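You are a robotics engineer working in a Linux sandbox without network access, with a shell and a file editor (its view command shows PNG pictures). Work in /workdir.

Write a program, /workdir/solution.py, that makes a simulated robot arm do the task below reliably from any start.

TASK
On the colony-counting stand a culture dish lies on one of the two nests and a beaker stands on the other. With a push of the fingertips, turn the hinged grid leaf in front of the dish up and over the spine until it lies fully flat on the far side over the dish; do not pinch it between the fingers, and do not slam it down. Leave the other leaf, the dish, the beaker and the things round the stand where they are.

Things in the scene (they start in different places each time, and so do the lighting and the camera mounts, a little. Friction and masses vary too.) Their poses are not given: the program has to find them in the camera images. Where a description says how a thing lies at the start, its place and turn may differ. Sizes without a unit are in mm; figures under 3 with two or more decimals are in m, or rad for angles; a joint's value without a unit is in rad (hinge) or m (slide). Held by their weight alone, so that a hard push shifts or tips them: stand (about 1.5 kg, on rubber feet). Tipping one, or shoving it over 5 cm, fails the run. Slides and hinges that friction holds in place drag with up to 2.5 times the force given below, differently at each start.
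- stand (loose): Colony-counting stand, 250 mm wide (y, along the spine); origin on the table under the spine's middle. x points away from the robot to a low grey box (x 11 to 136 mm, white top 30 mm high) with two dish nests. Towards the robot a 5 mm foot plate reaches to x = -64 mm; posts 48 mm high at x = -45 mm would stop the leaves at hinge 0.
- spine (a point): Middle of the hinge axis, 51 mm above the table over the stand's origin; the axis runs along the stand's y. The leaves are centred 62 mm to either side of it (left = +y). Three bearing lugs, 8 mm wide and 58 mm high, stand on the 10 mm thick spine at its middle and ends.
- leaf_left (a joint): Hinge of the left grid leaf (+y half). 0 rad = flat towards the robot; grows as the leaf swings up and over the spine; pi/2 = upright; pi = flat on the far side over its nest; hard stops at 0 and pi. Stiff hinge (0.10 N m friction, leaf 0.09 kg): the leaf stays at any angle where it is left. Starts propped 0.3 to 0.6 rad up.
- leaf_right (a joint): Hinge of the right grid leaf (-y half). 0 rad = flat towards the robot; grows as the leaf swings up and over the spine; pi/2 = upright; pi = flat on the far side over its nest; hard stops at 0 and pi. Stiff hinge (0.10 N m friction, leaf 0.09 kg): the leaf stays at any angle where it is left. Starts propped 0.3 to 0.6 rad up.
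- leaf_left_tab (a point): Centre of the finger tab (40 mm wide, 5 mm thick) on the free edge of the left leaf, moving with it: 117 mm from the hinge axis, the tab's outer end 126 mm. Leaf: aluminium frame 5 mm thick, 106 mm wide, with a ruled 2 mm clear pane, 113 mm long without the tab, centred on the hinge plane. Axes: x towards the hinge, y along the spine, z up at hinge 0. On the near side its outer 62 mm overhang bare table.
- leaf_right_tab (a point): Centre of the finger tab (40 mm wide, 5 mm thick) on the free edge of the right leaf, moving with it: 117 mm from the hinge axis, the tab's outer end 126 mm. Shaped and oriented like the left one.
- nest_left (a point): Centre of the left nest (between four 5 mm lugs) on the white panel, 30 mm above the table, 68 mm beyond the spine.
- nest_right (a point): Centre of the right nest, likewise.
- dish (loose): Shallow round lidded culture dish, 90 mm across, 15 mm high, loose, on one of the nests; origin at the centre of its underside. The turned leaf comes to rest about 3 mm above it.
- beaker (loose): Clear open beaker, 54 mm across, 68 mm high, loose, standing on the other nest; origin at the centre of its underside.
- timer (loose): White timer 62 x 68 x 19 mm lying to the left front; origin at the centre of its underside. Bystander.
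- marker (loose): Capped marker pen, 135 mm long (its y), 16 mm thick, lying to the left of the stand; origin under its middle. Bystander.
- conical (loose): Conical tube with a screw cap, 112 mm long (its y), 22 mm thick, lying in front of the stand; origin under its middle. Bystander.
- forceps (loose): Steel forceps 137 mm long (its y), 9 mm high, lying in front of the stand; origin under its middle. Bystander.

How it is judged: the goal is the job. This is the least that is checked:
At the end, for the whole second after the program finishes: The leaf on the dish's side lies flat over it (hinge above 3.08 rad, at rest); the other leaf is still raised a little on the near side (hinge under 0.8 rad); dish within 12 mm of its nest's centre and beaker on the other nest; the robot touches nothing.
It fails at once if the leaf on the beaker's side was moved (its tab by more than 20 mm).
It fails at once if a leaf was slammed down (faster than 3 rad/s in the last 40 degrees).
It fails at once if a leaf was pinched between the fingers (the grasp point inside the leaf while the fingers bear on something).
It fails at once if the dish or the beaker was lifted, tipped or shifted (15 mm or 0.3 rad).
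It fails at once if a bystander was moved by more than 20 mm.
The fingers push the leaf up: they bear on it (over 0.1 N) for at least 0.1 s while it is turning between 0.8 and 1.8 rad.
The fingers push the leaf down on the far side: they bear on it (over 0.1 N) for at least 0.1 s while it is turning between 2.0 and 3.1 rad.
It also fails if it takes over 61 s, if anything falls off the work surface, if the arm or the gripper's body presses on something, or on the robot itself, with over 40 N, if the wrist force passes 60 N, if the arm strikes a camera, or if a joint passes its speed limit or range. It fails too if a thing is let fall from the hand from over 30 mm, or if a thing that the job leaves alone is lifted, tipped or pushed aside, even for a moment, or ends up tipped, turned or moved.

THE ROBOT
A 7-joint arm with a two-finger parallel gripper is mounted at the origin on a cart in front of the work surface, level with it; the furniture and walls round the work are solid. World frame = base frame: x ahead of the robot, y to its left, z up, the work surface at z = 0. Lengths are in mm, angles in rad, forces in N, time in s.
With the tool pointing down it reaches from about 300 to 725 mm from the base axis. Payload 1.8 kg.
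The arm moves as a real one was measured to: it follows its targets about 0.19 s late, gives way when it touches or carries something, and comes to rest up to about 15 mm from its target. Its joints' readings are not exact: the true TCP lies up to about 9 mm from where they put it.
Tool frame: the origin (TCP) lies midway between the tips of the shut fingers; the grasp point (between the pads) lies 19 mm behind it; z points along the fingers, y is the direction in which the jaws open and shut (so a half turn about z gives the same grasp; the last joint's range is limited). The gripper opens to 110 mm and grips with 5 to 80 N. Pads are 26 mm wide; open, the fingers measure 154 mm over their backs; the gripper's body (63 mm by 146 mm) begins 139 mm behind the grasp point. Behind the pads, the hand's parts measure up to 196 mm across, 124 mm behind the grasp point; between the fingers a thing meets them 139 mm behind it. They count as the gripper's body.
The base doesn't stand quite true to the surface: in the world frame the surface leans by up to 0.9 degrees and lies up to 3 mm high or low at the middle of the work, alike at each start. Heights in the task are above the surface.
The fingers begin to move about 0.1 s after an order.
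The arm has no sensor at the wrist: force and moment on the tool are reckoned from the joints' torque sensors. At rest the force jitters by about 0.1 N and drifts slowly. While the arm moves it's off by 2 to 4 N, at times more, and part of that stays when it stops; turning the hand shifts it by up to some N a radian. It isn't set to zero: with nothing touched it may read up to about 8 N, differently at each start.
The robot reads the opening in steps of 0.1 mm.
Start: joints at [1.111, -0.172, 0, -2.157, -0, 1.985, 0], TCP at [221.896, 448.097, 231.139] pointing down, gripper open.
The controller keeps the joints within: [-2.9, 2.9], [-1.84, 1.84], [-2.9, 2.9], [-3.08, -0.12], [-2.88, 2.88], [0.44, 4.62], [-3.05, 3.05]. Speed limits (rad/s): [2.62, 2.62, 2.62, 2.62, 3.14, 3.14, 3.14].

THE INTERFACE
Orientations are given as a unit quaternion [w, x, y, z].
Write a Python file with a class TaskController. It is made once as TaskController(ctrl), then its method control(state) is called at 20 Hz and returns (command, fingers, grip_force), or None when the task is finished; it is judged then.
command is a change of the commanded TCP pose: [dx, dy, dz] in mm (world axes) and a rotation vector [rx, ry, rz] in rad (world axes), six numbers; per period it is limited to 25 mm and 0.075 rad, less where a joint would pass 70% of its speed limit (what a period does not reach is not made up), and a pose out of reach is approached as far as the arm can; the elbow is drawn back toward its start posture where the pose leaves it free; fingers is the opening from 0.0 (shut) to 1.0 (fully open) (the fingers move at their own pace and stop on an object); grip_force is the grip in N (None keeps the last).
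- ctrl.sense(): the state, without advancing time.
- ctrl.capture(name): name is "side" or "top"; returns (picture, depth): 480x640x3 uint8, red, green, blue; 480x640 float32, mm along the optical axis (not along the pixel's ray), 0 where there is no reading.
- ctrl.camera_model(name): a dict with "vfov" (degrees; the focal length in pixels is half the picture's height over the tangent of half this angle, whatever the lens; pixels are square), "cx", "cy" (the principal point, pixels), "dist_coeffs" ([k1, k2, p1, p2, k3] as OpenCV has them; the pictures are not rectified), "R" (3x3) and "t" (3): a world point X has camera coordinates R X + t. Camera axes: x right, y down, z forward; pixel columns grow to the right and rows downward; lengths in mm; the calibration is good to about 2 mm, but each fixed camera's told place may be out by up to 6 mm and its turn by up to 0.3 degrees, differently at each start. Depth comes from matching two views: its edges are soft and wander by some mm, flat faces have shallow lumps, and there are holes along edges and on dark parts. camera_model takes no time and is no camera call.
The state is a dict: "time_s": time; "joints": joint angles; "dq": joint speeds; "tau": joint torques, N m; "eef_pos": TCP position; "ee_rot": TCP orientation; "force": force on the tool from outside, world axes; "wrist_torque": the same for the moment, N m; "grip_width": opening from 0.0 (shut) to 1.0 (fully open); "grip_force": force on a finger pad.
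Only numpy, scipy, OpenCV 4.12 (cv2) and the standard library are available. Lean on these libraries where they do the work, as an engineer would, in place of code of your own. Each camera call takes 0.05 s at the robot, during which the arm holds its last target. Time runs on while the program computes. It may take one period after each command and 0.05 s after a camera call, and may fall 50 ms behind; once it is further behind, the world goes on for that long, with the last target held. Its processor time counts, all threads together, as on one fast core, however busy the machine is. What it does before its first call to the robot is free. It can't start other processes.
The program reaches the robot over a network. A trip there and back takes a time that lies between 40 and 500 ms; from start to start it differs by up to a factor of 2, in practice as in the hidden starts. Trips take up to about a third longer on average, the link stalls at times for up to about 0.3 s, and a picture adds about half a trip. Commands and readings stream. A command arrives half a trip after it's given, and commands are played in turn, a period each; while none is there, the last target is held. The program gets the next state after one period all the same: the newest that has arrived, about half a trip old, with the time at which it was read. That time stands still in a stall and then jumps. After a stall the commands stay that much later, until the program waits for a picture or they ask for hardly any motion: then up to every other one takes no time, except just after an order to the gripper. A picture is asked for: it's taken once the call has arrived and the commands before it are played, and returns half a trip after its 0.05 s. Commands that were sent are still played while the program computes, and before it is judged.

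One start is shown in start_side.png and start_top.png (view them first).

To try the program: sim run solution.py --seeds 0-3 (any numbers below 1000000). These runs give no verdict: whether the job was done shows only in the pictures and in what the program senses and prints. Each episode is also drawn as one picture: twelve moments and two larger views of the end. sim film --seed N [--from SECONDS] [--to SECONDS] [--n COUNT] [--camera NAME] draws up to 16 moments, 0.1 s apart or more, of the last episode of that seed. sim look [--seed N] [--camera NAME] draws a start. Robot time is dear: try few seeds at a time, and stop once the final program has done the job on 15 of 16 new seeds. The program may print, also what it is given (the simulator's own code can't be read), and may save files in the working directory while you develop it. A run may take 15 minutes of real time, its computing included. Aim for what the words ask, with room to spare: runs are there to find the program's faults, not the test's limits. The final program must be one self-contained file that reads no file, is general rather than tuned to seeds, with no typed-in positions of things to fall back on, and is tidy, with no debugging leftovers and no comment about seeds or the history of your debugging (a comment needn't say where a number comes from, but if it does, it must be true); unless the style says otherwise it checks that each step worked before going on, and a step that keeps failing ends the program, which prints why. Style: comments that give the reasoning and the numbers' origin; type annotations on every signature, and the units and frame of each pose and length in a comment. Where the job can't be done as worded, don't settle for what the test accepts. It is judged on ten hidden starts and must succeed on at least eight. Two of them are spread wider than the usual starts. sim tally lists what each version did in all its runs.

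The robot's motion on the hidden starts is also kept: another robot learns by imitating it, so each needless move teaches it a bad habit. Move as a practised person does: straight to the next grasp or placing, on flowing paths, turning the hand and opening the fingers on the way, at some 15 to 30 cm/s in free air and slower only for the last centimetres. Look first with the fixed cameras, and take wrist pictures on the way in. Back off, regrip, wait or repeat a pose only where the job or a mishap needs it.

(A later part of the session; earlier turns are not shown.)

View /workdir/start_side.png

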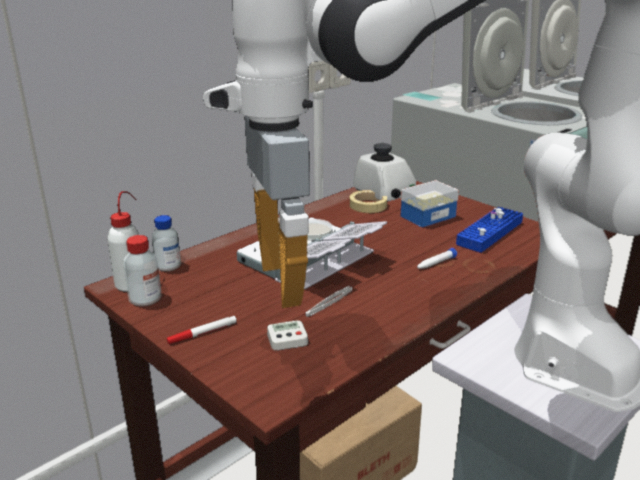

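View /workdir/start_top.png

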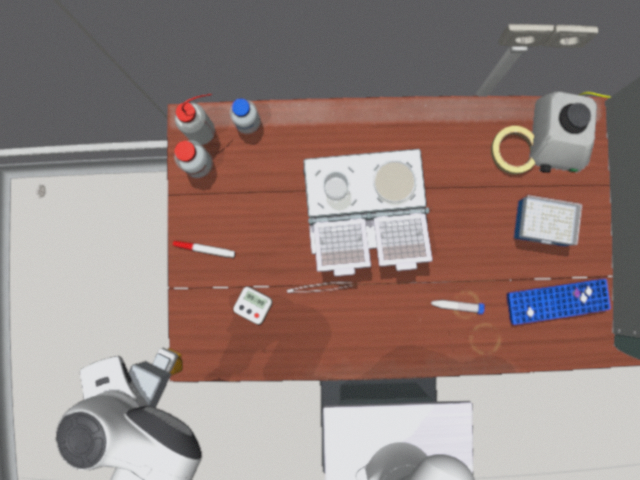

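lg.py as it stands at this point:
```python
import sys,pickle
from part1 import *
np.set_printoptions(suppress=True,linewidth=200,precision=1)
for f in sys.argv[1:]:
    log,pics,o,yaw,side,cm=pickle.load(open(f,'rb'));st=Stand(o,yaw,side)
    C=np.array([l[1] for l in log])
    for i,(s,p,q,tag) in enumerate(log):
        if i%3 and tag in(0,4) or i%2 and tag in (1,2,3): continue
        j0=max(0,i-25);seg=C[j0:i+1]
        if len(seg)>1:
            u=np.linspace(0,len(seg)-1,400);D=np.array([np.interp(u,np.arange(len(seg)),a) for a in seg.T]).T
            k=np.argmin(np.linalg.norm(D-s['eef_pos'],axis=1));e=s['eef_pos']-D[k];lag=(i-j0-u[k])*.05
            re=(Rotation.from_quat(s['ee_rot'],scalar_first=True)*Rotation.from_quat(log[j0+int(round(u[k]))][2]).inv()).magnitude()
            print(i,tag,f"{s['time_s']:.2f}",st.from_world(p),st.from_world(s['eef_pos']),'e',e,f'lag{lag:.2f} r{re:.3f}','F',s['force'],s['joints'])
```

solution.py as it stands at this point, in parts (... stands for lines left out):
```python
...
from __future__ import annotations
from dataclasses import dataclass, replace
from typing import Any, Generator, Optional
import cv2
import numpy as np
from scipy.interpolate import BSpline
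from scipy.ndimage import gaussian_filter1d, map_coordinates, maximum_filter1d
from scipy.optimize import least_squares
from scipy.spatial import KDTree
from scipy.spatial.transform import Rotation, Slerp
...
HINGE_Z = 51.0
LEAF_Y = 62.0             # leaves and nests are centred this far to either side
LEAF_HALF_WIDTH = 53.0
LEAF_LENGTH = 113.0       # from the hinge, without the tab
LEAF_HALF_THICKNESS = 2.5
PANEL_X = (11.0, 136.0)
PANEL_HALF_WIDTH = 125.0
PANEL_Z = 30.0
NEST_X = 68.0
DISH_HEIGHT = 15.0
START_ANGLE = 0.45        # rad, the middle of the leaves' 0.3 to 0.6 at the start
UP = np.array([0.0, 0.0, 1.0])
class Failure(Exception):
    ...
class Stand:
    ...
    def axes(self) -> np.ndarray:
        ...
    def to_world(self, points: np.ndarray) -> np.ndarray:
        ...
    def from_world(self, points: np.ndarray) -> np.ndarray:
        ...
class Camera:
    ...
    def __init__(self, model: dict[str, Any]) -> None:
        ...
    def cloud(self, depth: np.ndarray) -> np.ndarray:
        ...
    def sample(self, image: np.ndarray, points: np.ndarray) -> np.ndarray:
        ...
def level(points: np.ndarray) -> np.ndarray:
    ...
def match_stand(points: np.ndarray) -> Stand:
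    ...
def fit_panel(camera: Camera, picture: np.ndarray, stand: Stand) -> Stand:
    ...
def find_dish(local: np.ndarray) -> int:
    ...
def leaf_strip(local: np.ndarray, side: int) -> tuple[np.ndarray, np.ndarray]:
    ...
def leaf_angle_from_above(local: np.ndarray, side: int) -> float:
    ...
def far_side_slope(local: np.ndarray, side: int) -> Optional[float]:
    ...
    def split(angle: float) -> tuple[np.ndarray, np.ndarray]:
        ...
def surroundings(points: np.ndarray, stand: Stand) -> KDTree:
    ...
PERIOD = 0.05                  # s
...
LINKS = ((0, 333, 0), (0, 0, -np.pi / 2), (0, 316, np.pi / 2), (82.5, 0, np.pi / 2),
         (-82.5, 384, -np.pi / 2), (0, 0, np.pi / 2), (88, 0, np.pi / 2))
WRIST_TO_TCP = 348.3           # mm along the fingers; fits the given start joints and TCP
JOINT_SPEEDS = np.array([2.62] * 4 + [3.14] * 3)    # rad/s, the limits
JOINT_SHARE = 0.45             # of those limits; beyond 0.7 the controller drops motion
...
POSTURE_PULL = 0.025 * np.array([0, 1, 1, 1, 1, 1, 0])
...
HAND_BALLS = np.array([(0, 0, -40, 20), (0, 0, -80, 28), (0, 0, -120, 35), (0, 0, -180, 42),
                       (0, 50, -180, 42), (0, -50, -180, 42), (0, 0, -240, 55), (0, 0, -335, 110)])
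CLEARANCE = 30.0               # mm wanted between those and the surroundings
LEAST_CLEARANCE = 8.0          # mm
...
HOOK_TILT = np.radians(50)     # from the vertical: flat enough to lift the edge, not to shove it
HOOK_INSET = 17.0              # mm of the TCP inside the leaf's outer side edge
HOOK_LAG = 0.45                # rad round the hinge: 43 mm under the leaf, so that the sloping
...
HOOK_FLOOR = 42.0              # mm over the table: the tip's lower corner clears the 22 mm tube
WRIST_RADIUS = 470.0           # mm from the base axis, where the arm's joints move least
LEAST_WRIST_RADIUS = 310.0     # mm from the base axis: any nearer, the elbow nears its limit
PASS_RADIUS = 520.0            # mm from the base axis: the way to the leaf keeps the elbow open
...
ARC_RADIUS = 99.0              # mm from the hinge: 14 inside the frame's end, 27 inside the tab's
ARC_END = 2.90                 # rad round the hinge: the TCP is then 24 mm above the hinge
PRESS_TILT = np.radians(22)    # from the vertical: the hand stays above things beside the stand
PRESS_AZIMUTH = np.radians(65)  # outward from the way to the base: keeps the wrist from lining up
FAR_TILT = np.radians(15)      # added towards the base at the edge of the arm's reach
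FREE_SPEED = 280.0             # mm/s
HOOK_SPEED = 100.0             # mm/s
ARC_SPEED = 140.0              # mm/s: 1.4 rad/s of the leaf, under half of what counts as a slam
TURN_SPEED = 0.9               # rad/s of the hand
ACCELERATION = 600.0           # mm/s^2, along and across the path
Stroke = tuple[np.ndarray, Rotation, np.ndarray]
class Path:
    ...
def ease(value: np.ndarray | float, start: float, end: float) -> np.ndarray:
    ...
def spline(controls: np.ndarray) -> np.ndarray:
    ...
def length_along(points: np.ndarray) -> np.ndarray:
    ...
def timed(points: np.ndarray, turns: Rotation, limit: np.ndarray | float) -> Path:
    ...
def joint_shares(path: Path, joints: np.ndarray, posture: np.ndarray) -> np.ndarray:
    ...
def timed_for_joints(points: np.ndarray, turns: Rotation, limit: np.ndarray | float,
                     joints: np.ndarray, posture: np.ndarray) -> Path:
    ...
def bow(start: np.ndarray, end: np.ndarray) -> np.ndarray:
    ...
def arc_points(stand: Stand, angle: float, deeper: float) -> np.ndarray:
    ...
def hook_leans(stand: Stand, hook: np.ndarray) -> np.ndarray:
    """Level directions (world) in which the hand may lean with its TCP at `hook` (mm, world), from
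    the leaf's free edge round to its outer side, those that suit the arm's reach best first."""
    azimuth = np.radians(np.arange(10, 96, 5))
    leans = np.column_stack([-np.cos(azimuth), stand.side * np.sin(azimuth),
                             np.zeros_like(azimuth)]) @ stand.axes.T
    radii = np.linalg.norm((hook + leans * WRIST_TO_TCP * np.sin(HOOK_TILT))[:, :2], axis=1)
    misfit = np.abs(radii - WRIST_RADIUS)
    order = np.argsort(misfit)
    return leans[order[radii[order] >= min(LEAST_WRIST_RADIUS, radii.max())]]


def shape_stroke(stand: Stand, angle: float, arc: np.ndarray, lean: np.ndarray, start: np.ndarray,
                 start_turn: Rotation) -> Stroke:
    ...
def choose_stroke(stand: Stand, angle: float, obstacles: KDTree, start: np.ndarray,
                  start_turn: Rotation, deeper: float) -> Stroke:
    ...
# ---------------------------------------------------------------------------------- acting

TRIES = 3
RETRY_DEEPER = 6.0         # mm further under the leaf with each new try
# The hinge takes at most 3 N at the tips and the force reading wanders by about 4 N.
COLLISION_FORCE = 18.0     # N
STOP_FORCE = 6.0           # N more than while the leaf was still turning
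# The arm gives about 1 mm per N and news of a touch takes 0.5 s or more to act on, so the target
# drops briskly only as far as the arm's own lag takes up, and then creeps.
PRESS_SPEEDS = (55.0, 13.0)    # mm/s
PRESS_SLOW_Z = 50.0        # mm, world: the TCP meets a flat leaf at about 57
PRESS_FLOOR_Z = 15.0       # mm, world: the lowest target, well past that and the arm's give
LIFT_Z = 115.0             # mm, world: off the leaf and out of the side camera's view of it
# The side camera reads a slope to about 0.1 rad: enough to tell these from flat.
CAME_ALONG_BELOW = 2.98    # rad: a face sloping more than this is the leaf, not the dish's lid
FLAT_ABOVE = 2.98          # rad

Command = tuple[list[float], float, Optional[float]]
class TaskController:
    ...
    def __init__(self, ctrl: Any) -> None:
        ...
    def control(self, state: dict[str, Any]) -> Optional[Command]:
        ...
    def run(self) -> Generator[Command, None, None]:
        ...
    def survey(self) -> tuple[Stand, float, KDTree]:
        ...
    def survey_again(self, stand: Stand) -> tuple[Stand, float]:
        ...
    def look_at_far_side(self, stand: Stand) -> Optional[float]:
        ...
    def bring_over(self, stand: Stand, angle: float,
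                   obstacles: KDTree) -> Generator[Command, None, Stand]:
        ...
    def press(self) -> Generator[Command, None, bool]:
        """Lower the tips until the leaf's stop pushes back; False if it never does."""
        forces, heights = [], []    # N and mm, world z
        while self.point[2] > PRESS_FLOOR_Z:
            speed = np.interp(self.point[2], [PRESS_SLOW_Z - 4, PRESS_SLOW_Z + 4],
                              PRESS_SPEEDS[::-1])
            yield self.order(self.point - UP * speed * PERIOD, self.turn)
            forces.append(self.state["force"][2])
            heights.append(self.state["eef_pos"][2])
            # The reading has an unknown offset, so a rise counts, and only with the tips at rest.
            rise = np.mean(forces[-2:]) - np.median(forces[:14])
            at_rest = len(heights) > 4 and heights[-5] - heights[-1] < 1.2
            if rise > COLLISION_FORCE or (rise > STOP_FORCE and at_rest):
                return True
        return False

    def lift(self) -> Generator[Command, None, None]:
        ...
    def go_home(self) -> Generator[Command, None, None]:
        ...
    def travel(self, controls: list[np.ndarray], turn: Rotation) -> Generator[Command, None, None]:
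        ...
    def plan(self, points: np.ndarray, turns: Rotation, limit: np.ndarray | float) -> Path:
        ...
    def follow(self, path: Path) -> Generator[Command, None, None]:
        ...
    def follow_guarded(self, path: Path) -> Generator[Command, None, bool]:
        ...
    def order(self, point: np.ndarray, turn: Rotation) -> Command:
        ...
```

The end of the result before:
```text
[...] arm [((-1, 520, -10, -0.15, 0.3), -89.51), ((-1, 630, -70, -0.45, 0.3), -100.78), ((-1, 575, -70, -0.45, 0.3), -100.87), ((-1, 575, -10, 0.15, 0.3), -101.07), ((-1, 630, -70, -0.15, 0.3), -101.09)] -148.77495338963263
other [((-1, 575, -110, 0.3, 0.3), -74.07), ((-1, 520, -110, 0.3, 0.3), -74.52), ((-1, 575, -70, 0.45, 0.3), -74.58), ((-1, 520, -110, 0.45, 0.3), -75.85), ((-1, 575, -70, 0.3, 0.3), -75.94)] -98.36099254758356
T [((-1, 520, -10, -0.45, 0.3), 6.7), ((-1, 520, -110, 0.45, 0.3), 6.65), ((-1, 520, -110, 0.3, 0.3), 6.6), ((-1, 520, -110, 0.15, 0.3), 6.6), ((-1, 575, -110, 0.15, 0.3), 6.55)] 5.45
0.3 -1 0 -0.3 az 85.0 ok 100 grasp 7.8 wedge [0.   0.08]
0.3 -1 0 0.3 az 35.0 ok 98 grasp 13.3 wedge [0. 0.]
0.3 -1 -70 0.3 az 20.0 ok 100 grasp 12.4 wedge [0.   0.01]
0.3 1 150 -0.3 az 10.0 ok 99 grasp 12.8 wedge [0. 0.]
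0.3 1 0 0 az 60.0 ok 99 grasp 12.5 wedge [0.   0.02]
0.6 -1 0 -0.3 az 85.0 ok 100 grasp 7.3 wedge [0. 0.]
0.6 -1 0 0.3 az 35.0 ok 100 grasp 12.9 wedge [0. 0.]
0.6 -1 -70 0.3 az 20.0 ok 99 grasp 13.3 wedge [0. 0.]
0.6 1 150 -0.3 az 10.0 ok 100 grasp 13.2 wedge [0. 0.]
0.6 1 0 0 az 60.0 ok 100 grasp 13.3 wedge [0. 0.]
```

```bash
cd /workdir; python3 - <<'E'
s=open('solution.py').read()
def rep(a,b):
    global s
    assert s.count(a)==1,a
    s=s.replace(a,b)
rep("np.arange(10, 96, 5)","np.arange(-20, 96, 5)")
rep("    misfit = np.abs(radii - WRIST_RADIUS)\n    order = np.argsort(misfit)\n","    # Leaning inward, towards the other leaf, is the last resort.\n    order = np.lexsort((np.abs(radii - WRIST_RADIUS), azimuth < 0.1))\n")
open('solution.py','w').write(s)
E
OMP_NUM_THREADS=1 python3 off2.py | head -16
cat > wrap.py <<'E'

_Base=TaskController
ERR=np.array(ERR_,float)
class TaskController(_Base):
    def __init__(s,c):
        s.log=[];s.tag=0;s.pics=[];s.first=True
        super().__init__(c)
    def survey(s):
        st,a,o=super().survey();s.st=st;print('stand',st.origin.round(1),round(st.yaw,3),st.side,'leaf',round(a,2))
        s.p0=s.ctrl.capture('top')
        return replace(st,origin=st.to_world(ERR*[1,st.side,1])),a,o
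    def survey_again(s,st):
        r=super().survey_again(replace(st,origin=s.st.origin));print('again',r);return r
    def look_at_far_side(s,st):
        r=super().look_at_far_side(s.st);print('slope',r,'t',round(s.state['time_s'],2));return r
    def press(s):
        s.tag=2;r=yield from super().press();s.tag=4;print('press',r,'cmd z',s.point[2].round(1),'tcp',s.st.from_world(s.state['eef_pos']).round(1));return r
    def run(s):
        try: yield from super().run()
        except Failure as e: print('FAIL',e)
        print('done at',s.state['time_s'])
        yield from s.go_home()
        p=[s.ctrl.capture('top') for _ in range(2)]
        import pickle
        pickle.dump((s.log,[s.p0]+p,s.st.origin,s.st.yaw,s.st.side,s.ctrl.camera_model('top')),open(f'/workdir/logs/v{int(s.st.origin[0])}_{int(s.st.origin[1])}.pkl','wb'))
    def control(s,state):
        c=super().control(state);s.log.append((state,s.point.copy(),s.turn.as_quat(),s.tag));return c
E
mk(){ (cat solution.py; echo "ERR_=$1"; cat wrap.py) > dev.py; }; mk "[0,0,0]"; sim run dev.py --seeds 10-15
```

```text
21885 []
(-1, 575, -110, 0.45, 0.3) there is no room for the hand beside the leaf
(-1, 630, -110, 0.45, 0.3) there is no room for the hand beside the leaf
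cpu 0.034219656329999994 0.20626769999999972
(-1, 575, -110, 0.45, 0.6) 18.0 [ 506. -270.   68.]
(-1, 630, -110, 0.45, 0.6) 15.0 [ 526. -274.   76.]
(-1, 630, -10, 0.45, 0.3) 20.0 [ 520. -283.   82.]
speed [((-1, 575, -110, 0.3, 0.6), 0.46), ((-1, 630, -110, 0.15, 0.6), 0.46), ((-1, 630, -110, 0.3, 0.6), 0.46), ((-1, 630, -110, 0.3, 0.3), 0.45), ((-1, 630, -70, 0.45, 0.3), 0.45)] 0.35153763566969043
margin [((-1, 575, -110, 0.3, 0.3), 0.09), ((-1, 630, -110, 0.15, 0.3), 0.04), ((-1, 575, -110, 0.3, 0.6), 0.03), ((-1, 630, -110, 0.15, 0.6), 0.01), ((-1, 575, -110, 0.45, 0.6), 0.01)] -0.44158527680731585
obst [((-1, 630, -110, 0.45, 0.6), -14.6), ((-1, 575, -110, 0.45, 0.6), -17.57), ((-1, 630, -10, 0.45, 0.3), -19.89), ((-1, 630, -110, 0.3, 0.3), -21.09), ((-1, 630, -10, 0.3, 0.3), -26.02)] -76.85376757792221
arm [((-1, 520, -10, -0.15, 0.3), -89.51), ((-1, 630, -70, -0.45, 0.3), -100.78), ((-1, 575, -70, -0.45, 0.3), -100.87), ((-1, 575, -10, 0.15, 0.3), -101.07), ((-1, 630, -70, -0.15, 0.3), -101.09)] -150.20688760782724
other [((-1, 575, -110, 0.3, 0.3), -68.32), ((-1, 630, -110, 0.3, 0.3), -68.34), ((-1, 575, -110, 0.45, 0.6), -70.77), ((-1, 575, -70, 0.45, 0.3), -72.75), ((-1, 520, -110, 0.3, 0.3), -74.52)] -98.35474117434745
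T [((-1, 630, -110, 0.15, 0.3), 7.95), ((-1, 575, -110, 0.3, 0.3), 7.45), ((-1, 630, -110, 0.3, 0.3), 7.05), ((-1, 630, -110, 0.3, 0.6), 6.8), ((-1, 520, -10, -0.45, 0.3), 6.7)] 5.45
0.3 -1 0 -0.3 az 85.0 ok 100 grasp 7.8 wedge [0.   0.08]
0.3 -1 0 0.3 az 35.0 ok 98 grasp 13.3 wedge [0. 0.]
0.3 -1 -70 0.3 az 20.0 ok 100 grasp 12.4 wedge [0.   0.01]
seed 10: ran (15.32 s, 0.14 s of it while the program computed)
  peaks (forces smoothed over 0.04 s; joint_speed as a share of its limit): {'wrist_N': 13.14, 'joint_speed': 0.41}
  printed:
    stand [573.9  16.4   0. ] -0.212 -1 leaf 0.54
    slope 2.606789251149818 t 6.64
    press True cmd z 38.4 tcp [ 92.4 -64.5  52.9]
    slope 3.1899668922331204 t 9.17
    The leaf lies flat over the dish.
    done at 9.1667
seed 11: ran (13.72 s, 0.13 s of it while the program computed)
  peaks (forces smoothed over 0.04 s; joint_speed as a share of its limit): {'wrist_N': 9.91, 'joint_speed': 0.35}
  printed:
    stand [543.7  75.4   0. ] -0.282 1 leaf 0.4
    slope 2.6605514644902026 t 5.71
    press True cmd z 37.1 tcp [97.7 54.8 56.5]
    slope 3.1488429763175305 t 8.25
    The leaf lies flat over the dish.
    done at 8.25
seed 12: ran (16.17 s, 0.12 s of it while the program computed)
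  peaks (forces smoothed over 0.04 s; joint_speed as a share of its limit): {'wrist_N': 13.28, 'joint_speed': 0.38}
  printed:
    stand [ 6.296e+02 -2.000e-01  0.000e+00] -0.198 -1 leaf 0.42
    slope 2.5782942718329407 t 6.84
    press True cmd z 35.1 tcp [ 93.5 -64.5  53.1]
    slope 3.1624948794942433 t 9.62
    The leaf lies flat over the dish.
    done at 9.6167
seed 13: ran (14.67 s, 0.13 s of it while the program computed)
  peaks (forces smoothed over 0.04 s; joint_speed as a share of its limit): {'wrist_N': 12.66, 'joint_speed': 0.36}
  printed:
    stand [609.5 132.8   0. ] -0.145 -1 leaf 0.52
    slope 2.6342968125060753 t 6.28
    press True cmd z 36.4 tcp [ 94.  -65.   53.5]
    slope 3.102638891810663 t 8.76
    The leaf lies flat over the dish.
    done at 8.7583
seed 14: ran (13.86 s, 0.06 s of it while the program computed)
  peaks (forces smoothed over 0.04 s; joint_speed as a share of its limit): {'wrist_N': 10.03, 'joint_speed': 0.3}
  printed:
    stand [557.   72.5   0. ] 0.218 1 leaf 0.52
    slope 2.7241575687033337 t 5.6
    press True cmd z 35.8 tcp [94.3 56.7 57. ]
    slope 3.1816179732464818 t 8.18
    The leaf lies flat over the dish.
    done at 8.1833
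seed 15: ran (14.98 s, 0.06 s of it while the program computed)
  peaks (forces smoothed over 0.04 s; joint_speed as a share of its limit): {'wrist_N': 11.97, 'joint_speed': 0.35}
  printed:
    stand [550.7  82.8   0. ] -0.272 1 leaf 0.61
    slope 2.6653438612466793 t 5.64
    press True cmd z 30.6 tcp [96.6 54.8 56.5]
    slope 3.1533162143036795 t 8.68
    The leaf lies flat over the dish.
    done at 8.675
seed 10 drawn, picture: /workdir/pics/film_14_10.png
seed 11 drawn, picture: /workdir/pics/film_14_11.png
seed 12 drawn, picture: /workdir/pics/film_14_12.png
seed 13 drawn, picture: /workdir/pics/film_14_13.png
seed 14 drawn, picture: /workdir/pics/film_14_14.png
seed 15 drawn, picture: /workdir/pics/film_14_15.png
6 run
```

```bash
cd /workdir; cat > chk.py <<'E'
from solution import *
import pickle,glob,sys,os
np.set_printoptions(suppress=True,linewidth=200,precision=1)
ims=[]
for f in sorted(glob.glob('logs/v*.pkl'),key=os.path.getmtime)[-int(sys.argv[1]):]:
    log,pics,o,yaw,side,cm=pickle.load(open(f,'rb'));st=Stand(o,yaw,side);cam=Camera(cm)
    gx,gy=np.mgrid[170:-230:-1.,190:-190:-1.]
    W=st.to_world(np.dstack([gx,gy,0*gx+30]))
    A,B=[np.dstack([cam.sample(p[0][...,c].astype(float),W) for c in (2,1,0)]) for p in pics[:2]]
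    ims.append(np.vstack([B,np.clip(abs(A-B)*3,0,255)]).astype(np.uint8))
    s2=fit_panel(cam,pics[1][0],st)
    L0=st.from_world(level(cam.cloud(pics[0][1])));L=np.vstack([st.from_world(level(cam.cloud(p[1]))) for p in pics[1:]])
    z=lambda x0,x1,y0,y1:np.median(L[(L[:,0]>x0)&(L[:,0]<x1)&(L[:,1]*side>y0)&(L[:,1]*side<y1),2]).round(1)
    F=np.array([l[0]['force'] for l in log]);tag=np.array([l[3] for l in log]);n=np.argmax(tag==2) or len(F)
    C=np.array([l[1] for l in log]);M=np.array([l[0]['eef_pos'] for l in log])
    D=spline(C[:n][np.r_[True,np.linalg.norm(np.diff(C[:n],axis=0),axis=1)>0]]);e,_=KDTree(D).query(M[:n]);k=np.argmin(M[:n,2])
    print(f,'shift',st.from_world(s2.origin),round(s2.yaw-yaw,4),'other',[round(leaf_angle_from_above(x,-side),2) for x in (L0,L)],'leaf z in/out',z(20,45,25,100),z(80,105,25,100),'Fmax',np.linalg.norm(F[:n]-F[0],axis=1).max().round(1),'track hook',e[k-4:k+10].max().round(1),'minz',M[k,2].round(), 'vmax',np.linalg.norm(np.diff(C,axis=0),axis=1).max().round()*20)
ims+=[0*ims[0]]*(-len(ims)%3)
cv2.imwrite('a.png',np.vstack([np.hstack(ims[i:i+3]) for i in range(0,len(ims),3)]))
E
python3 chk.py 6; python3 lg.py logs/v550_82.pkl | sed -n 12,64p | cut -c1-130; sim film --seed 12 --from 3.6 --to 9.6 --n 16
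```

View /workdir/a.png

```text
logs/v609_132.pkl shift [-0.  -0.1  0. ] 0.0005 other [0.42, 0.42] leaf z in/out 52.5 51.5 Fmax 6.9 track hook 4.7 minz 58.0 vmax 280.0
logs/v629_0.pkl shift [-0.1  0.   0. ] -0.0007 other [0.39, 0.4] leaf z in/out 51.9 52.1 Fmax 6.1 track hook 4.3 minz 49.0 vmax 280.0
logs/v573_16.pkl shift [-0.  0.  0.] -0.0005 other [0.54, 0.54] leaf z in/out 51.4 52.6 Fmax 5.2 track hook 3.8 minz 61.0 vmax 280.0
logs/v543_75.pkl shift [-0. -0.  0.] -0.0001 other [0.36, 0.35] leaf z in/out 55.2 50.7 Fmax 7.1 track hook 6.3 minz 48.0 vmax 280.0
logs/v557_72.pkl shift [-0.1 -0.1  0. ] 0.0016 other [0.44, 0.44] leaf z in/out 52.1 51.1 Fmax 4.1 track hook 6.7 minz 59.0 vmax 280.0
logs/v550_82.pkl shift [-0.2  0.   0. ] -0.0001 other [0.3, 0.3] leaf z in/out 54.5 52.5 Fmax 7.6 track hook 6.0 minz 68.0 vmax 280.0
36 0 2.53 [-170.5  132.5  137.9] [-234.1  191.8  210.6] e [ 1.4  1.7 -1.4] lag0.50 r0.021 F [-2.5 -0.3  0. ] [ 1.1  0.1 -0.  -2.  
39 0 2.65 [-159.4  126.7  104.1] [-214.8  177.4  201.8] e [ 2.8  3.1 -2.7] lag0.53 r0.024 F [-1.8 -0.   0.3] [ 1.1  0.1 -0.  -2.1 
42 0 2.80 [-146.3  120.6   81.8] [-192.   158.1  182.3] e [ 3.7  5.4 -3.4] lag0.52 r0.053 F [-3.  -1.5  1.5] [ 1.1  0.1 -0.  -2.2 
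45 0 2.96 [-131.5  113.7   70.8] [-174.2  139.5  152.7] e [ 2.6  2.5 -0.7] lag0.51 r0.039 F [-3.7 -0.8  1.4] [ 1.1  0.1 -0.  -2.3 
48 0 3.14 [-118.1  107.5   66.6] [-162.1  123.7  113.4] e [-0.8 -4.4  0.9] lag0.49 r0.018 F [-2.7 -2.  -1.3] [ 1.1  0.1 -0.1 -2.4 
51 0 3.29 [-104.6  101.2   66. ] [-151.4  116.2   88. ] e [-2.8 -5.7  1.2] lag0.49 r0.018 F [-3.5 -1.1 -1.2] [ 1.   0.1 -0.1 -2.4 
54 0 3.39 [-96.9  98.2  71.7] [-141.8  112.1   77.4] e [-3.3 -4.9  1.4] lag0.54 r0.020 F [-3.  -0.4 -1. ] [ 1.   0.2 -0.1 -2.4 -1.
57 0 3.59 [-92.3  98.   85.8] [-121.1  103.5   68.8] e [-2.9 -3.9  1.9] lag0.46 r0.022 F [-4.7 -0.9 -1. ] [ 1.   0.2 -0.1 -2.4 -1.
60 0 3.72 [-85.4  98.  100.3] [-109.3   99.1   68.7] e [-2.7 -2.8  2.8] lag0.48 r0.021 F [-3.8 -0.6 -0.8] [ 1.   0.2 -0.1 -2.4 -1.
63 0 3.88 [-74.7  98.  115.4] [-100.4   94.9   69.4] e [-2.8 -3.   0.6] lag0.49 r0.024 F [-2.7 -0.8 -0.7] [ 1.   0.2 -0.1 -2.4 -1.
66 0 4.03 [-59.5  97.8 129.6] [-96.8  93.1  71.9] e [-1.3 -4.9 -0.2] lag0.60 r0.027 F [-4.1 -1.1 -1.9] [ 1.   0.2 -0.1 -2.4 -1.1  
69 0 4.19 [-41.8  95.4 140.3] [-91.   96.7  83.1] e [ 1.5 -1.8 -0.8] lag0.62 r0.018 F [-3.1 -2.7 -1.6] [ 1.   0.2 -0.1 -2.4 -1.1  
72 0 4.33 [-22.6  90.4 147. ] [-82.6  99.4  97.2] e [ 3.6  0.4 -2. ] lag0.61 r0.010 F [-5.9 -1.1 -2.9] [ 1.   0.1 -0.2 -2.4 -1.1  
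75 0 4.47 [ -3.   83.8 149.6] [-73.2  98.2 109.7] e [ 3.6 -0.8 -3. ] lag0.63 r0.006 F [-6.   0.7 -2.9] [ 0.9  0.1 -0.2 -2.4 -1.1  
78 0 4.63 [ 16.7  76.8 148.2] [-57.3  97.4 124.6] e [ 3.2 -1.3 -4. ] lag0.61 r0.009 F [-5.2  0.2 -2.1] [ 0.9  0.1 -0.2 -2.3 -1.1  
81 0 4.79 [ 35.8  70.2 142.9] [-38.3  94.9 136.4] e [ 1.6 -0.6 -4.7] lag0.59 r0.016 F [-5.8  1.4 -2. ] [ 0.9  0.1 -0.2 -2.3 -1.   
84 0 4.92 [ 53.8  65.  133.7] [-21.   88.7 143.1] e [ 0.2 -1.5 -4.1] lag0.59 r0.015 F [-5.2  1.5 -0.3] [ 0.8  0.1 -0.2 -2.3 -0.9  
87 0 5.08 [ 69.9  62.4 120.6] [ -2.2  78.1 148.3] e [-3.2 -4.1 -1.3] lag0.58 r0.022 F [-5.1 -0.3  0.7] [ 0.8  0.1 -0.2 -2.2 -0.8  
90 0 5.18 [ 82.9  62.  104.3] [  8.7  71.  149.9] e [-4.5 -6.8  0.9] lag0.64 r0.023 F [-3.9 -0.4 -0.9] [ 0.7  0.1 -0.2 -2.2 -0.8  
93 0 5.38 [92.1 62.  85.9] [ 29.6  60.6 146.2] e [-5.6 -9.5  2.2] lag0.63 r0.039 F [-5.9 -0.6  1.4] [ 0.7  0.1 -0.2 -2.1 -0.6  2.3
96 0 5.52 [95.8 62.  75.7] [ 45.8  55.6 138.3] e [-5.2 -9.8  1.2] lag0.65 r0.028 F [-4.9  0.4  2.1] [ 0.6  0.2 -0.2 -2.1 -0.5  2.3
98 2 5.64 [96.1 62.  71.9] [ 60.4  53.3 128.4] e [-3.8 -9.4  0.5] lag0.63 r0.023 F [-3.1  0.5  2.6] [ 0.6  0.2 -0.2 -2.  -0.5  2.3
100 2 6.21 [96.1 62.  66.4] [94.  54.2 78.4] e [-2.8 -7.4 -0.3] lag0.27 r0.023 F [-4.2 -0.   3.9] [ 0.5  0.4 -0.2 -1.9 -0.4  2.4 -
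102 2 6.28 [96.1 62.  60.9] [94.2 54.3 78.3] e [-2.7 -7.3 -0.2] lag0.36 r0.023 F [-4.5 -0.1  4.3] [ 0.5  0.4 -0.2 -1.9 -0.4  2.4 -
104 2 6.40 [96.1 62.  55.4] [94.2 54.4 78.4] e [-2.7 -7.2 -0.1] lag0.46 r0.023 F [-4.2 -0.4  3.6] [ 0.5  0.4 -0.2 -1.9 -0.4  2.4 -
106 2 6.51 [96.1 62.  50.3] [94.1 54.3 78.1] e [-2.8 -7.3 -0.2] lag0.56 r0.023 F [-4.  -0.3  4.2] [ 0.5  0.4 -0.2 -1.9 -0.4  2.4 -
108 2 6.57 [96.1 62.  47.2] [94.  54.2 77.7] e [-3.  -7.3 -0.4] lag0.66 r0.023 F [-2.9 -0.4  4.1] [ 0.5  0.4 -0.2 -1.9 -0.4  2.4 -
110 2 6.57 [96.1 62.  45.5] [94.  54.2 77.7] e [-3.1 -7.3 -0.2] lag0.76 r0.023 F [-2.9 -0.4  4.1] [ 0.5  0.4 -0.2 -1.9 -0.4  2.4 -
112 2 6.57 [96.1 62.  44.2] [94.  54.2 77.7] e [-3.1 -7.3 -0.3] lag0.86 r0.023 F [-2.9 -0.4  4.1] [ 0.5  0.4 -0.2 -1.9 -0.4  2.4 -
114 2 6.91 [96.1 62.  42.9] [95.9 54.5 65.9] e [-2.2 -7.1  0.1] lag0.69 r0.019 F [-2.4 -1.5  5.1] [ 0.5  0.4 -0.2 -1.9 -0.4  2.4 -
116 2 7.00 [96.1 62.  41.6] [96.2 54.6 61.8] e [-1.9 -7.2 -0.1] lag0.72 r0.018 F [-1.4 -2.1  4.1] [ 0.5  0.4 -0.2 -1.9 -0.4  2.4 -
118 2 7.10 [96.1 62.  40.3] [96.3 54.7 59.3] e [-1.8 -7.1 -0.1] lag0.77 r0.018 F [-1.1 -2.2  4.2] [ 0.5  0.4 -0.2 -1.9 -0.4  2.4 -
120 2 7.21 [96.1 62.  39. ] [96.3 54.8 57.2] e [-1.7 -7.  -0.1] lag0.83 r0.018 F [-1.9 -3.4  6.7] [ 0.5  0.4 -0.2 -1.9 -0.4  2.4 -
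122 2 7.31 [96.1 62.  37.7] [96.7 54.7 57. ] e [-1.4 -7.1 -0.1] lag0.93 r0.018 F [-3.3 -3.1  7.1] [ 0.5  0.4 -0.2 -1.9 -0.4  2.4 -
124 2 7.38 [96.1 62.  36.4] [96.6 54.9 57. ] e [-1.5 -7.   0. ] lag1.03 r0.018 F [-3.4 -3.3  7.4] [ 0.5  0.4 -0.2 -1.9 -0.4  2.4 -
126 2 7.48 [96.1 62.  35.1] [96.6 54.8 57. ] e [-1.5 -7.1 -0. ] lag1.13 r0.017 F [-3.4 -3.2  7.8] [ 0.5  0.4 -0.2 -1.9 -0.4  2.4 -
128 2 7.57 [96.1 62.  33.8] [96.6 54.8 56.9] e [-1.5 -7.   0.1] lag1.22 r0.017 F [-3.5 -3.2  8.2] [ 0.5  0.4 -0.2 -1.9 -0.4  2.4 -
130 2 7.71 [96.1 62.  32.5] [96.5 54.8 56.7] e [-1.5 -7.1  4. ] lag1.25 r0.017 F [-3.5 -3.   9. ] [ 0.5  0.4 -0.2 -1.9 -0.4  2.4 -
132 2 7.77 [96.1 62.  31.2] [96.6 54.7 56.6] e [-1.5 -7.1  8.1] lag1.25 r0.017 F [-3.7 -2.8  9.3] [ 0.5  0.4 -0.2 -1.9 -0.4  2.4 -
135 4 7.96 [96.1 62.  33.2] [96.6 54.8 56.4] e [-1.5 -7.1 10.9] lag1.25 r0.016 F [-4.2 -2.9 10.5] [ 0.5  0.4 -0.2 -1.9 -0.4  2.4 -
138 4 8.07 [96.1 62.  47.1] [96.6 54.8 56.3] e [-1.5 -7.1  9.2] lag0.00 r0.016 F [-4.5 -3.  11.4] [ 0.5  0.4 -0.2 -1.9 -0.4  2.4 -
141 4 8.26 [96.1 62.  72.8] [96.6 54.8 56.1] e [-1.5 -7.1  0.2] lag0.09 r0.016 F [-4.5 -2.8 13. ] [ 0.5  0.4 -0.2 -1.9 -0.4  2.4 -
144 4 8.39 [96.1 62.  98.5] [96.6 54.8 56. ] e [-1.5 -7.1  0.2] lag0.24 r0.016 F [-5.  -3.  13.9] [ 0.5  0.4 -0.2 -1.9 -0.4  2.4 -
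147 4 8.55 [ 96.1  62.  112.4] [96.7 54.8 56. ] e [-1.4 -7.1  0.2] lag0.39 r0.016 F [-5.4 -3.2 13.8] [ 0.5  0.4 -0.2 -1.9 -0.4  2.
150 4 8.68 [ 96.1  62.  115.8] [97.1 55.2 56.5] e [-0.9 -6.8  0.3] lag0.54 r0.015 F [-6.4 -3.1 10.1] [ 0.5  0.4 -0.2 -1.9 -0.4  2.
153 4 9.66 [ 95.8  62.1 126.8] [104.3  63.  116.3] e [ 8.1 -1.2  0.1] lag0.14 r0.028 F [-3.3 -0.9 -0.5] [ 0.5  0.4 -0.2 -1.9 -0.4 
156 4 9.80 [ 92.4  63.5 150.8] [104.2  63.1 116.3] e [ 8.1 -1.1  0.1] lag0.29 r0.028 F [-3.4 -1.  -0.6] [ 0.5  0.4 -0.2 -1.9 -0.4 
159 4 9.96 [ 79.8  68.5 184.1] [104.   63.  116.2] e [ 7.9 -1.1  0. ] lag0.44 r0.028 F [-3.4 -0.9 -0.4] [ 0.5  0.4 -0.2 -1.9 -0.4 
162 4 10.11 [ 56.   77.9 213. ] [103.1  62.3 118.1] e [ 6.9 -1.6  0.2] lag0.55 r0.025 F [-3.2 -0.2 -0.4] [ 0.5  0.4 -0.2 -1.9 -0.4
165 4 10.24 [ 22.8  91.  234. ] [101.6  62.1 130.4] e [ 5.8 -1.8  0.5] lag0.58 r0.024 F [-2.2 -1.7 -0.8] [ 0.5  0.3 -0.2 -1.9 -0.4
168 4 10.38 [-13.9 105.5 246.9] [ 96.5  64.1 155.7] e [ 4.9 -1.1  1.2] lag0.58 r0.027 F [-2.2 -1.6 -1.5] [ 0.5  0.3 -0.2 -1.8 -0.4
171 4 10.53 [-52.  120.6 254.2] [ 81.5  70.7 191.5] e [ 5.  -0.3  2.5] lag0.58 r0.023 F [-1.3 -2.4  0.2] [ 0.5  0.3 -0.2 -1.8 -0.4
174 4 10.72 [-90.6 135.8 257.8] [ 44.3  87.5 228.1] e [4.8 2.2 3.7] lag0.53 r0.022 F [-1.8 -1.1  1.4] [ 0.5  0.2 -0.1 -1.8 -0.4  2
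picture: /workdir/pics/part_0_12.png
```

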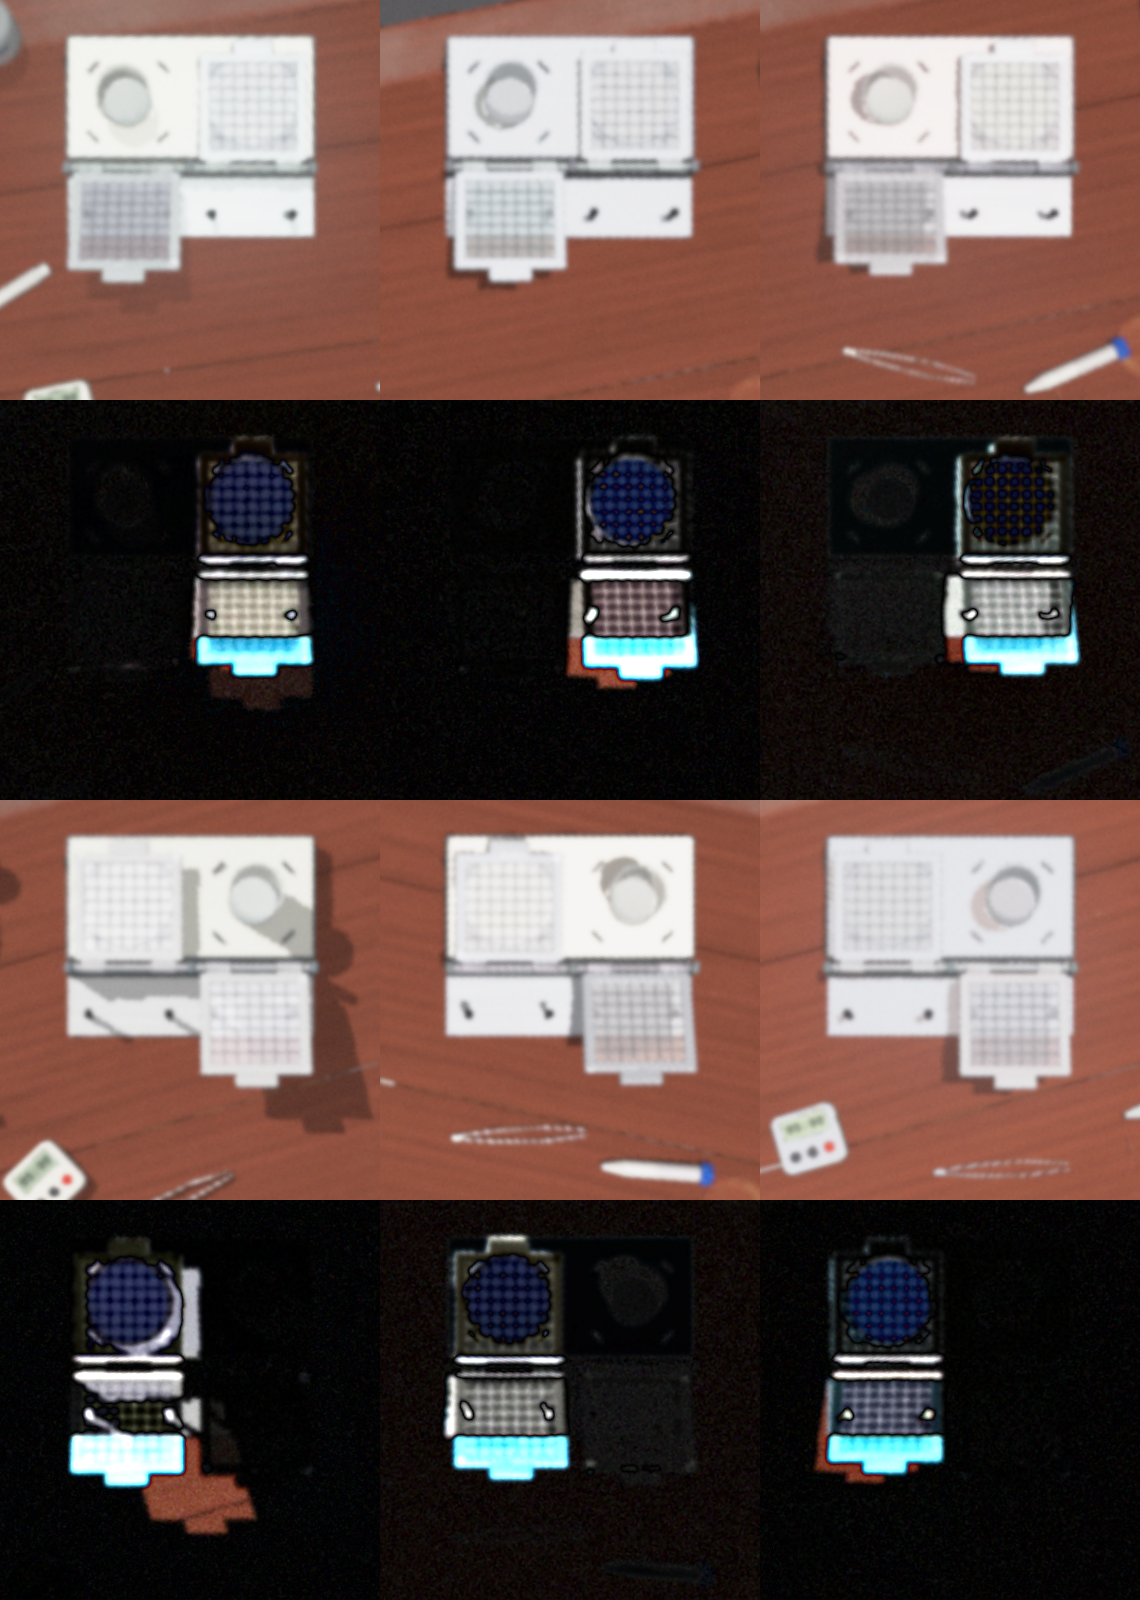

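View /workdir/pics/part_0_12.png

```bash
cd /workdir; python3 - <<'E'
s=open('solution.py').read()
def rep(a,b):
    global s
    assert s.count(a)==1,a
    s=s.replace(a,b)
a=s.index("# The arm gives about");b=s.index("PRESS_FLOOR_Z =")
s=s[:a]+'''# The arm gives about 1 mm per N and news of a touch takes 0.5 s or more to act on, so the target
# drops briskly only as far as the arm's own lag and friction take up, and then creeps.
PRESS_HEIGHTS = (44.0, 50.0, 68.0)    # mm, world z of the target; the tips meet the stop near 55
PRESS_SPEEDS = (14.0, 30.0, 100.0)    # mm/s at those heights
'''+s[b:]
a=s.index("        forces, heights = [], []");b=s.index("    def lift(")
s=s[:a]+'''        readings = {}    # (N, mm) along world z by time, so that a stalled link's repeats count once
        while self.point[2] > PRESS_FLOOR_Z:
            speed = np.interp(self.point[2], PRESS_HEIGHTS, PRESS_SPEEDS)
            yield self.order(self.point - UP * speed * PERIOD, self.turn)
            readings[self.state["time_s"]] = (self.state["force"][2], self.state["eef_pos"][2])
            forces, heights = np.array(list(readings.values())).T
            # The force has an unknown offset, so a rise counts, and only with the tips at rest.
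            rise = np.mean(forces[-2:]) - np.median(forces[:12])
            at_rest = len(heights) > 4 and heights[-5] - heights[-1] < 1.5
            if rise > COLLISION_FORCE or (rise > STOP_FORCE and at_rest):
                return True
        return False

'''+s[b:]
open('solution.py','w').write(s)
E
mk(){ (cat solution.py; echo "ERR_=$1"; cat wrap.py) > dev.py; }
mk "[10,-10,10]"; sim run dev.py --seeds 11-12; mk "[-10,10,-8]"; sim run dev.py --seeds 1; mk "[-10,45,0]"; sim run dev.py --seeds 13; python3 chk.py 4
```

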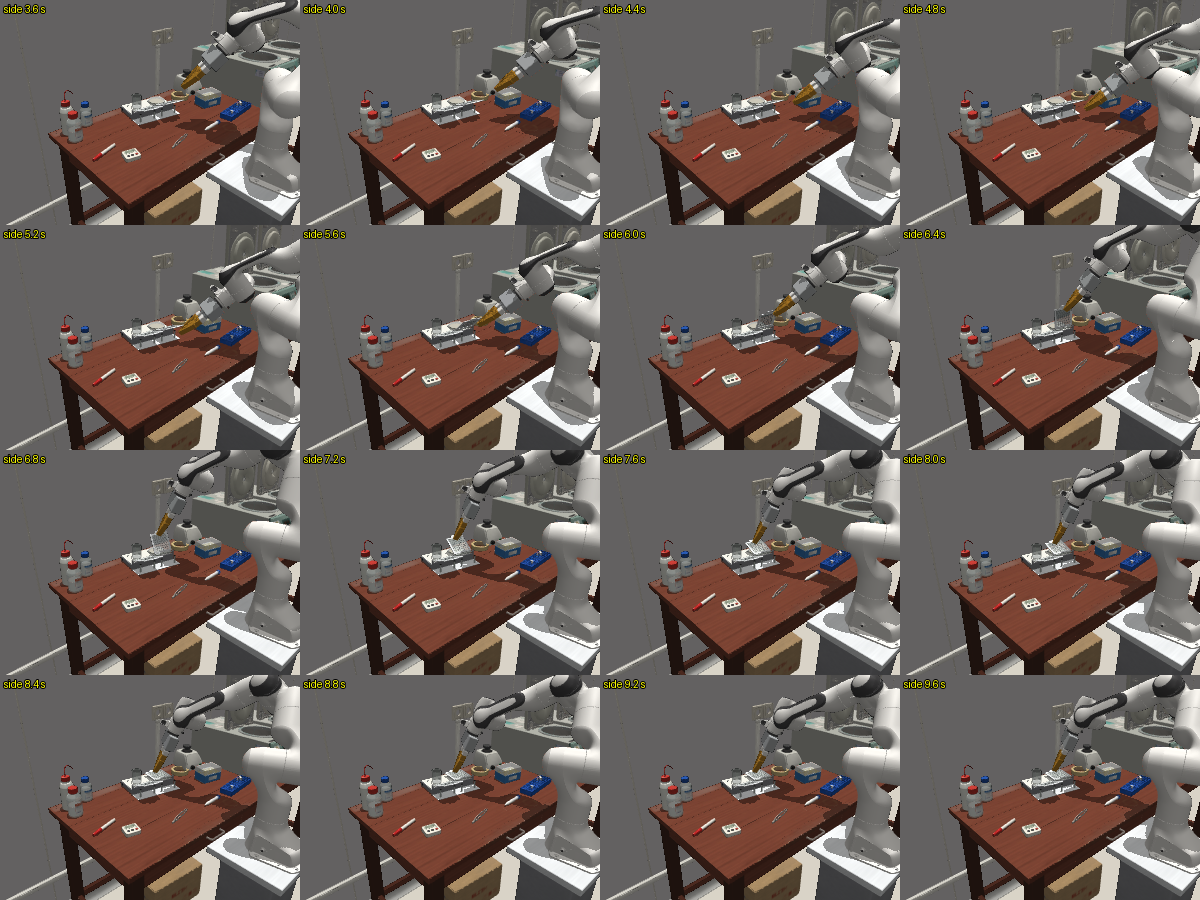

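```text
seed 11: ran (13.71 s, 0.13 s of it while the program computed)
  peaks (forces smoothed over 0.04 s; joint_speed as a share of its limit): {'wrist_N': 10.13, 'joint_speed': 0.33}
  printed:
    stand [543.7  75.5   0. ] -0.283 1 leaf 0.4
    slope 2.679161800915583 t 5.67
    press True cmd z 36.5 tcp [108.   45.9  56.4]
    slope 3.163280682411031 t 8.12
    The leaf lies flat over the dish.
    done at 8.1167
seed 12: ran (15.97 s, 0.12 s of it while the program computed)
  peaks (forces smoothed over 0.04 s; joint_speed as a share of its limit): {'wrist_N': 13.98, 'joint_speed': 0.38}
  printed:
    stand [ 6.296e+02 -2.000e-01  0.000e+00] -0.197 -1 leaf 0.42
    slope 2.559516579445351 t 6.8
    press True cmd z 34.4 tcp [102.  -53.5  53.4]
    slope 3.156709368332304 t 9.49
    The leaf lies flat over the dish.
    done at 9.4917
seed 11 drawn, picture: /workdir/pics/film_16_11.png
seed 12 drawn, picture: /workdir/pics/film_16_12.png
2 run
seed 1: ran (15.37 s, 0.08 s of it while the program computed)
  peaks (forces smoothed over 0.04 s; joint_speed as a share of its limit): {'wrist_N': 13.46, 'joint_speed': 0.42}
  printed:
    stand [566.4  14.2   0. ] 0.268 -1 leaf 0.38
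    slope 2.674102805833206 t 7.03
    press True cmd z 37.4 tcp [ 80.9 -71.8  53. ]
    slope 3.189244360912644 t 9.22
    The leaf lies flat over the dish.
    done at 9.2167
seed 1 drawn, picture: /workdir/pics/film_17_1.png
1 run
seed 13: ran (25.51 s, 0.07 s of it while the program computed)
  peaks (forces smoothed over 0.04 s; joint_speed as a share of its limit): {'wrist_N': 14.68, 'joint_speed': 0.37}
  printed:
    stand [609.5 132.7   0. ] -0.144 -1 leaf 0.54
    slope 3.2565774950498643 t 6.38
    Try 1: the leaf did not come over with the fingertips.
    again (Stand(origin=array([609.49892193, 132.71131536,   0.        ]), yaw=np.float64(-0.1441016240237694), side=-1), 0.5262525424336553)
    slope 2.6220638748796747 t 16.78
    press True cmd z 33.7 tcp [ 93.9 -63.3  53.3]
    slope 3.141320308295634 t 19.41
    The leaf lies flat over the dish.
    done at 19.4083
seed 13 drawn, picture: /workdir/pics/film_18_13.png
1 run
logs/v629_0.pkl shift [-0.  0.  0.] -0.0011 other [0.39, 0.39] leaf z in/out 51.2 51.6 Fmax 6.4 track hook 7.0 minz 59.0 vmax 280.0
logs/v543_75.pkl shift [-0.  0.  0.] -0.0001 other [0.35, 0.34] leaf z in/out 54.6 51.9 Fmax 6.4 track hook 4.4 minz 59.0 vmax 280.0
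logs/v566_14.pkl shift [-0.  -0.2  0. ] 0.0016 other [0.52, 0.54] leaf z in/out 52.0 52.7 Fmax 7.6 track hook 5.4 minz 37.0 vmax 280.0
logs/v609_132.pkl shift [-0.  0.  0.] 0.0005 other [0.42, 0.42] leaf z in/out 52.8 52.0 Fmax 7.8 track hook 4.2 minz 53.0 vmax 280.0
```

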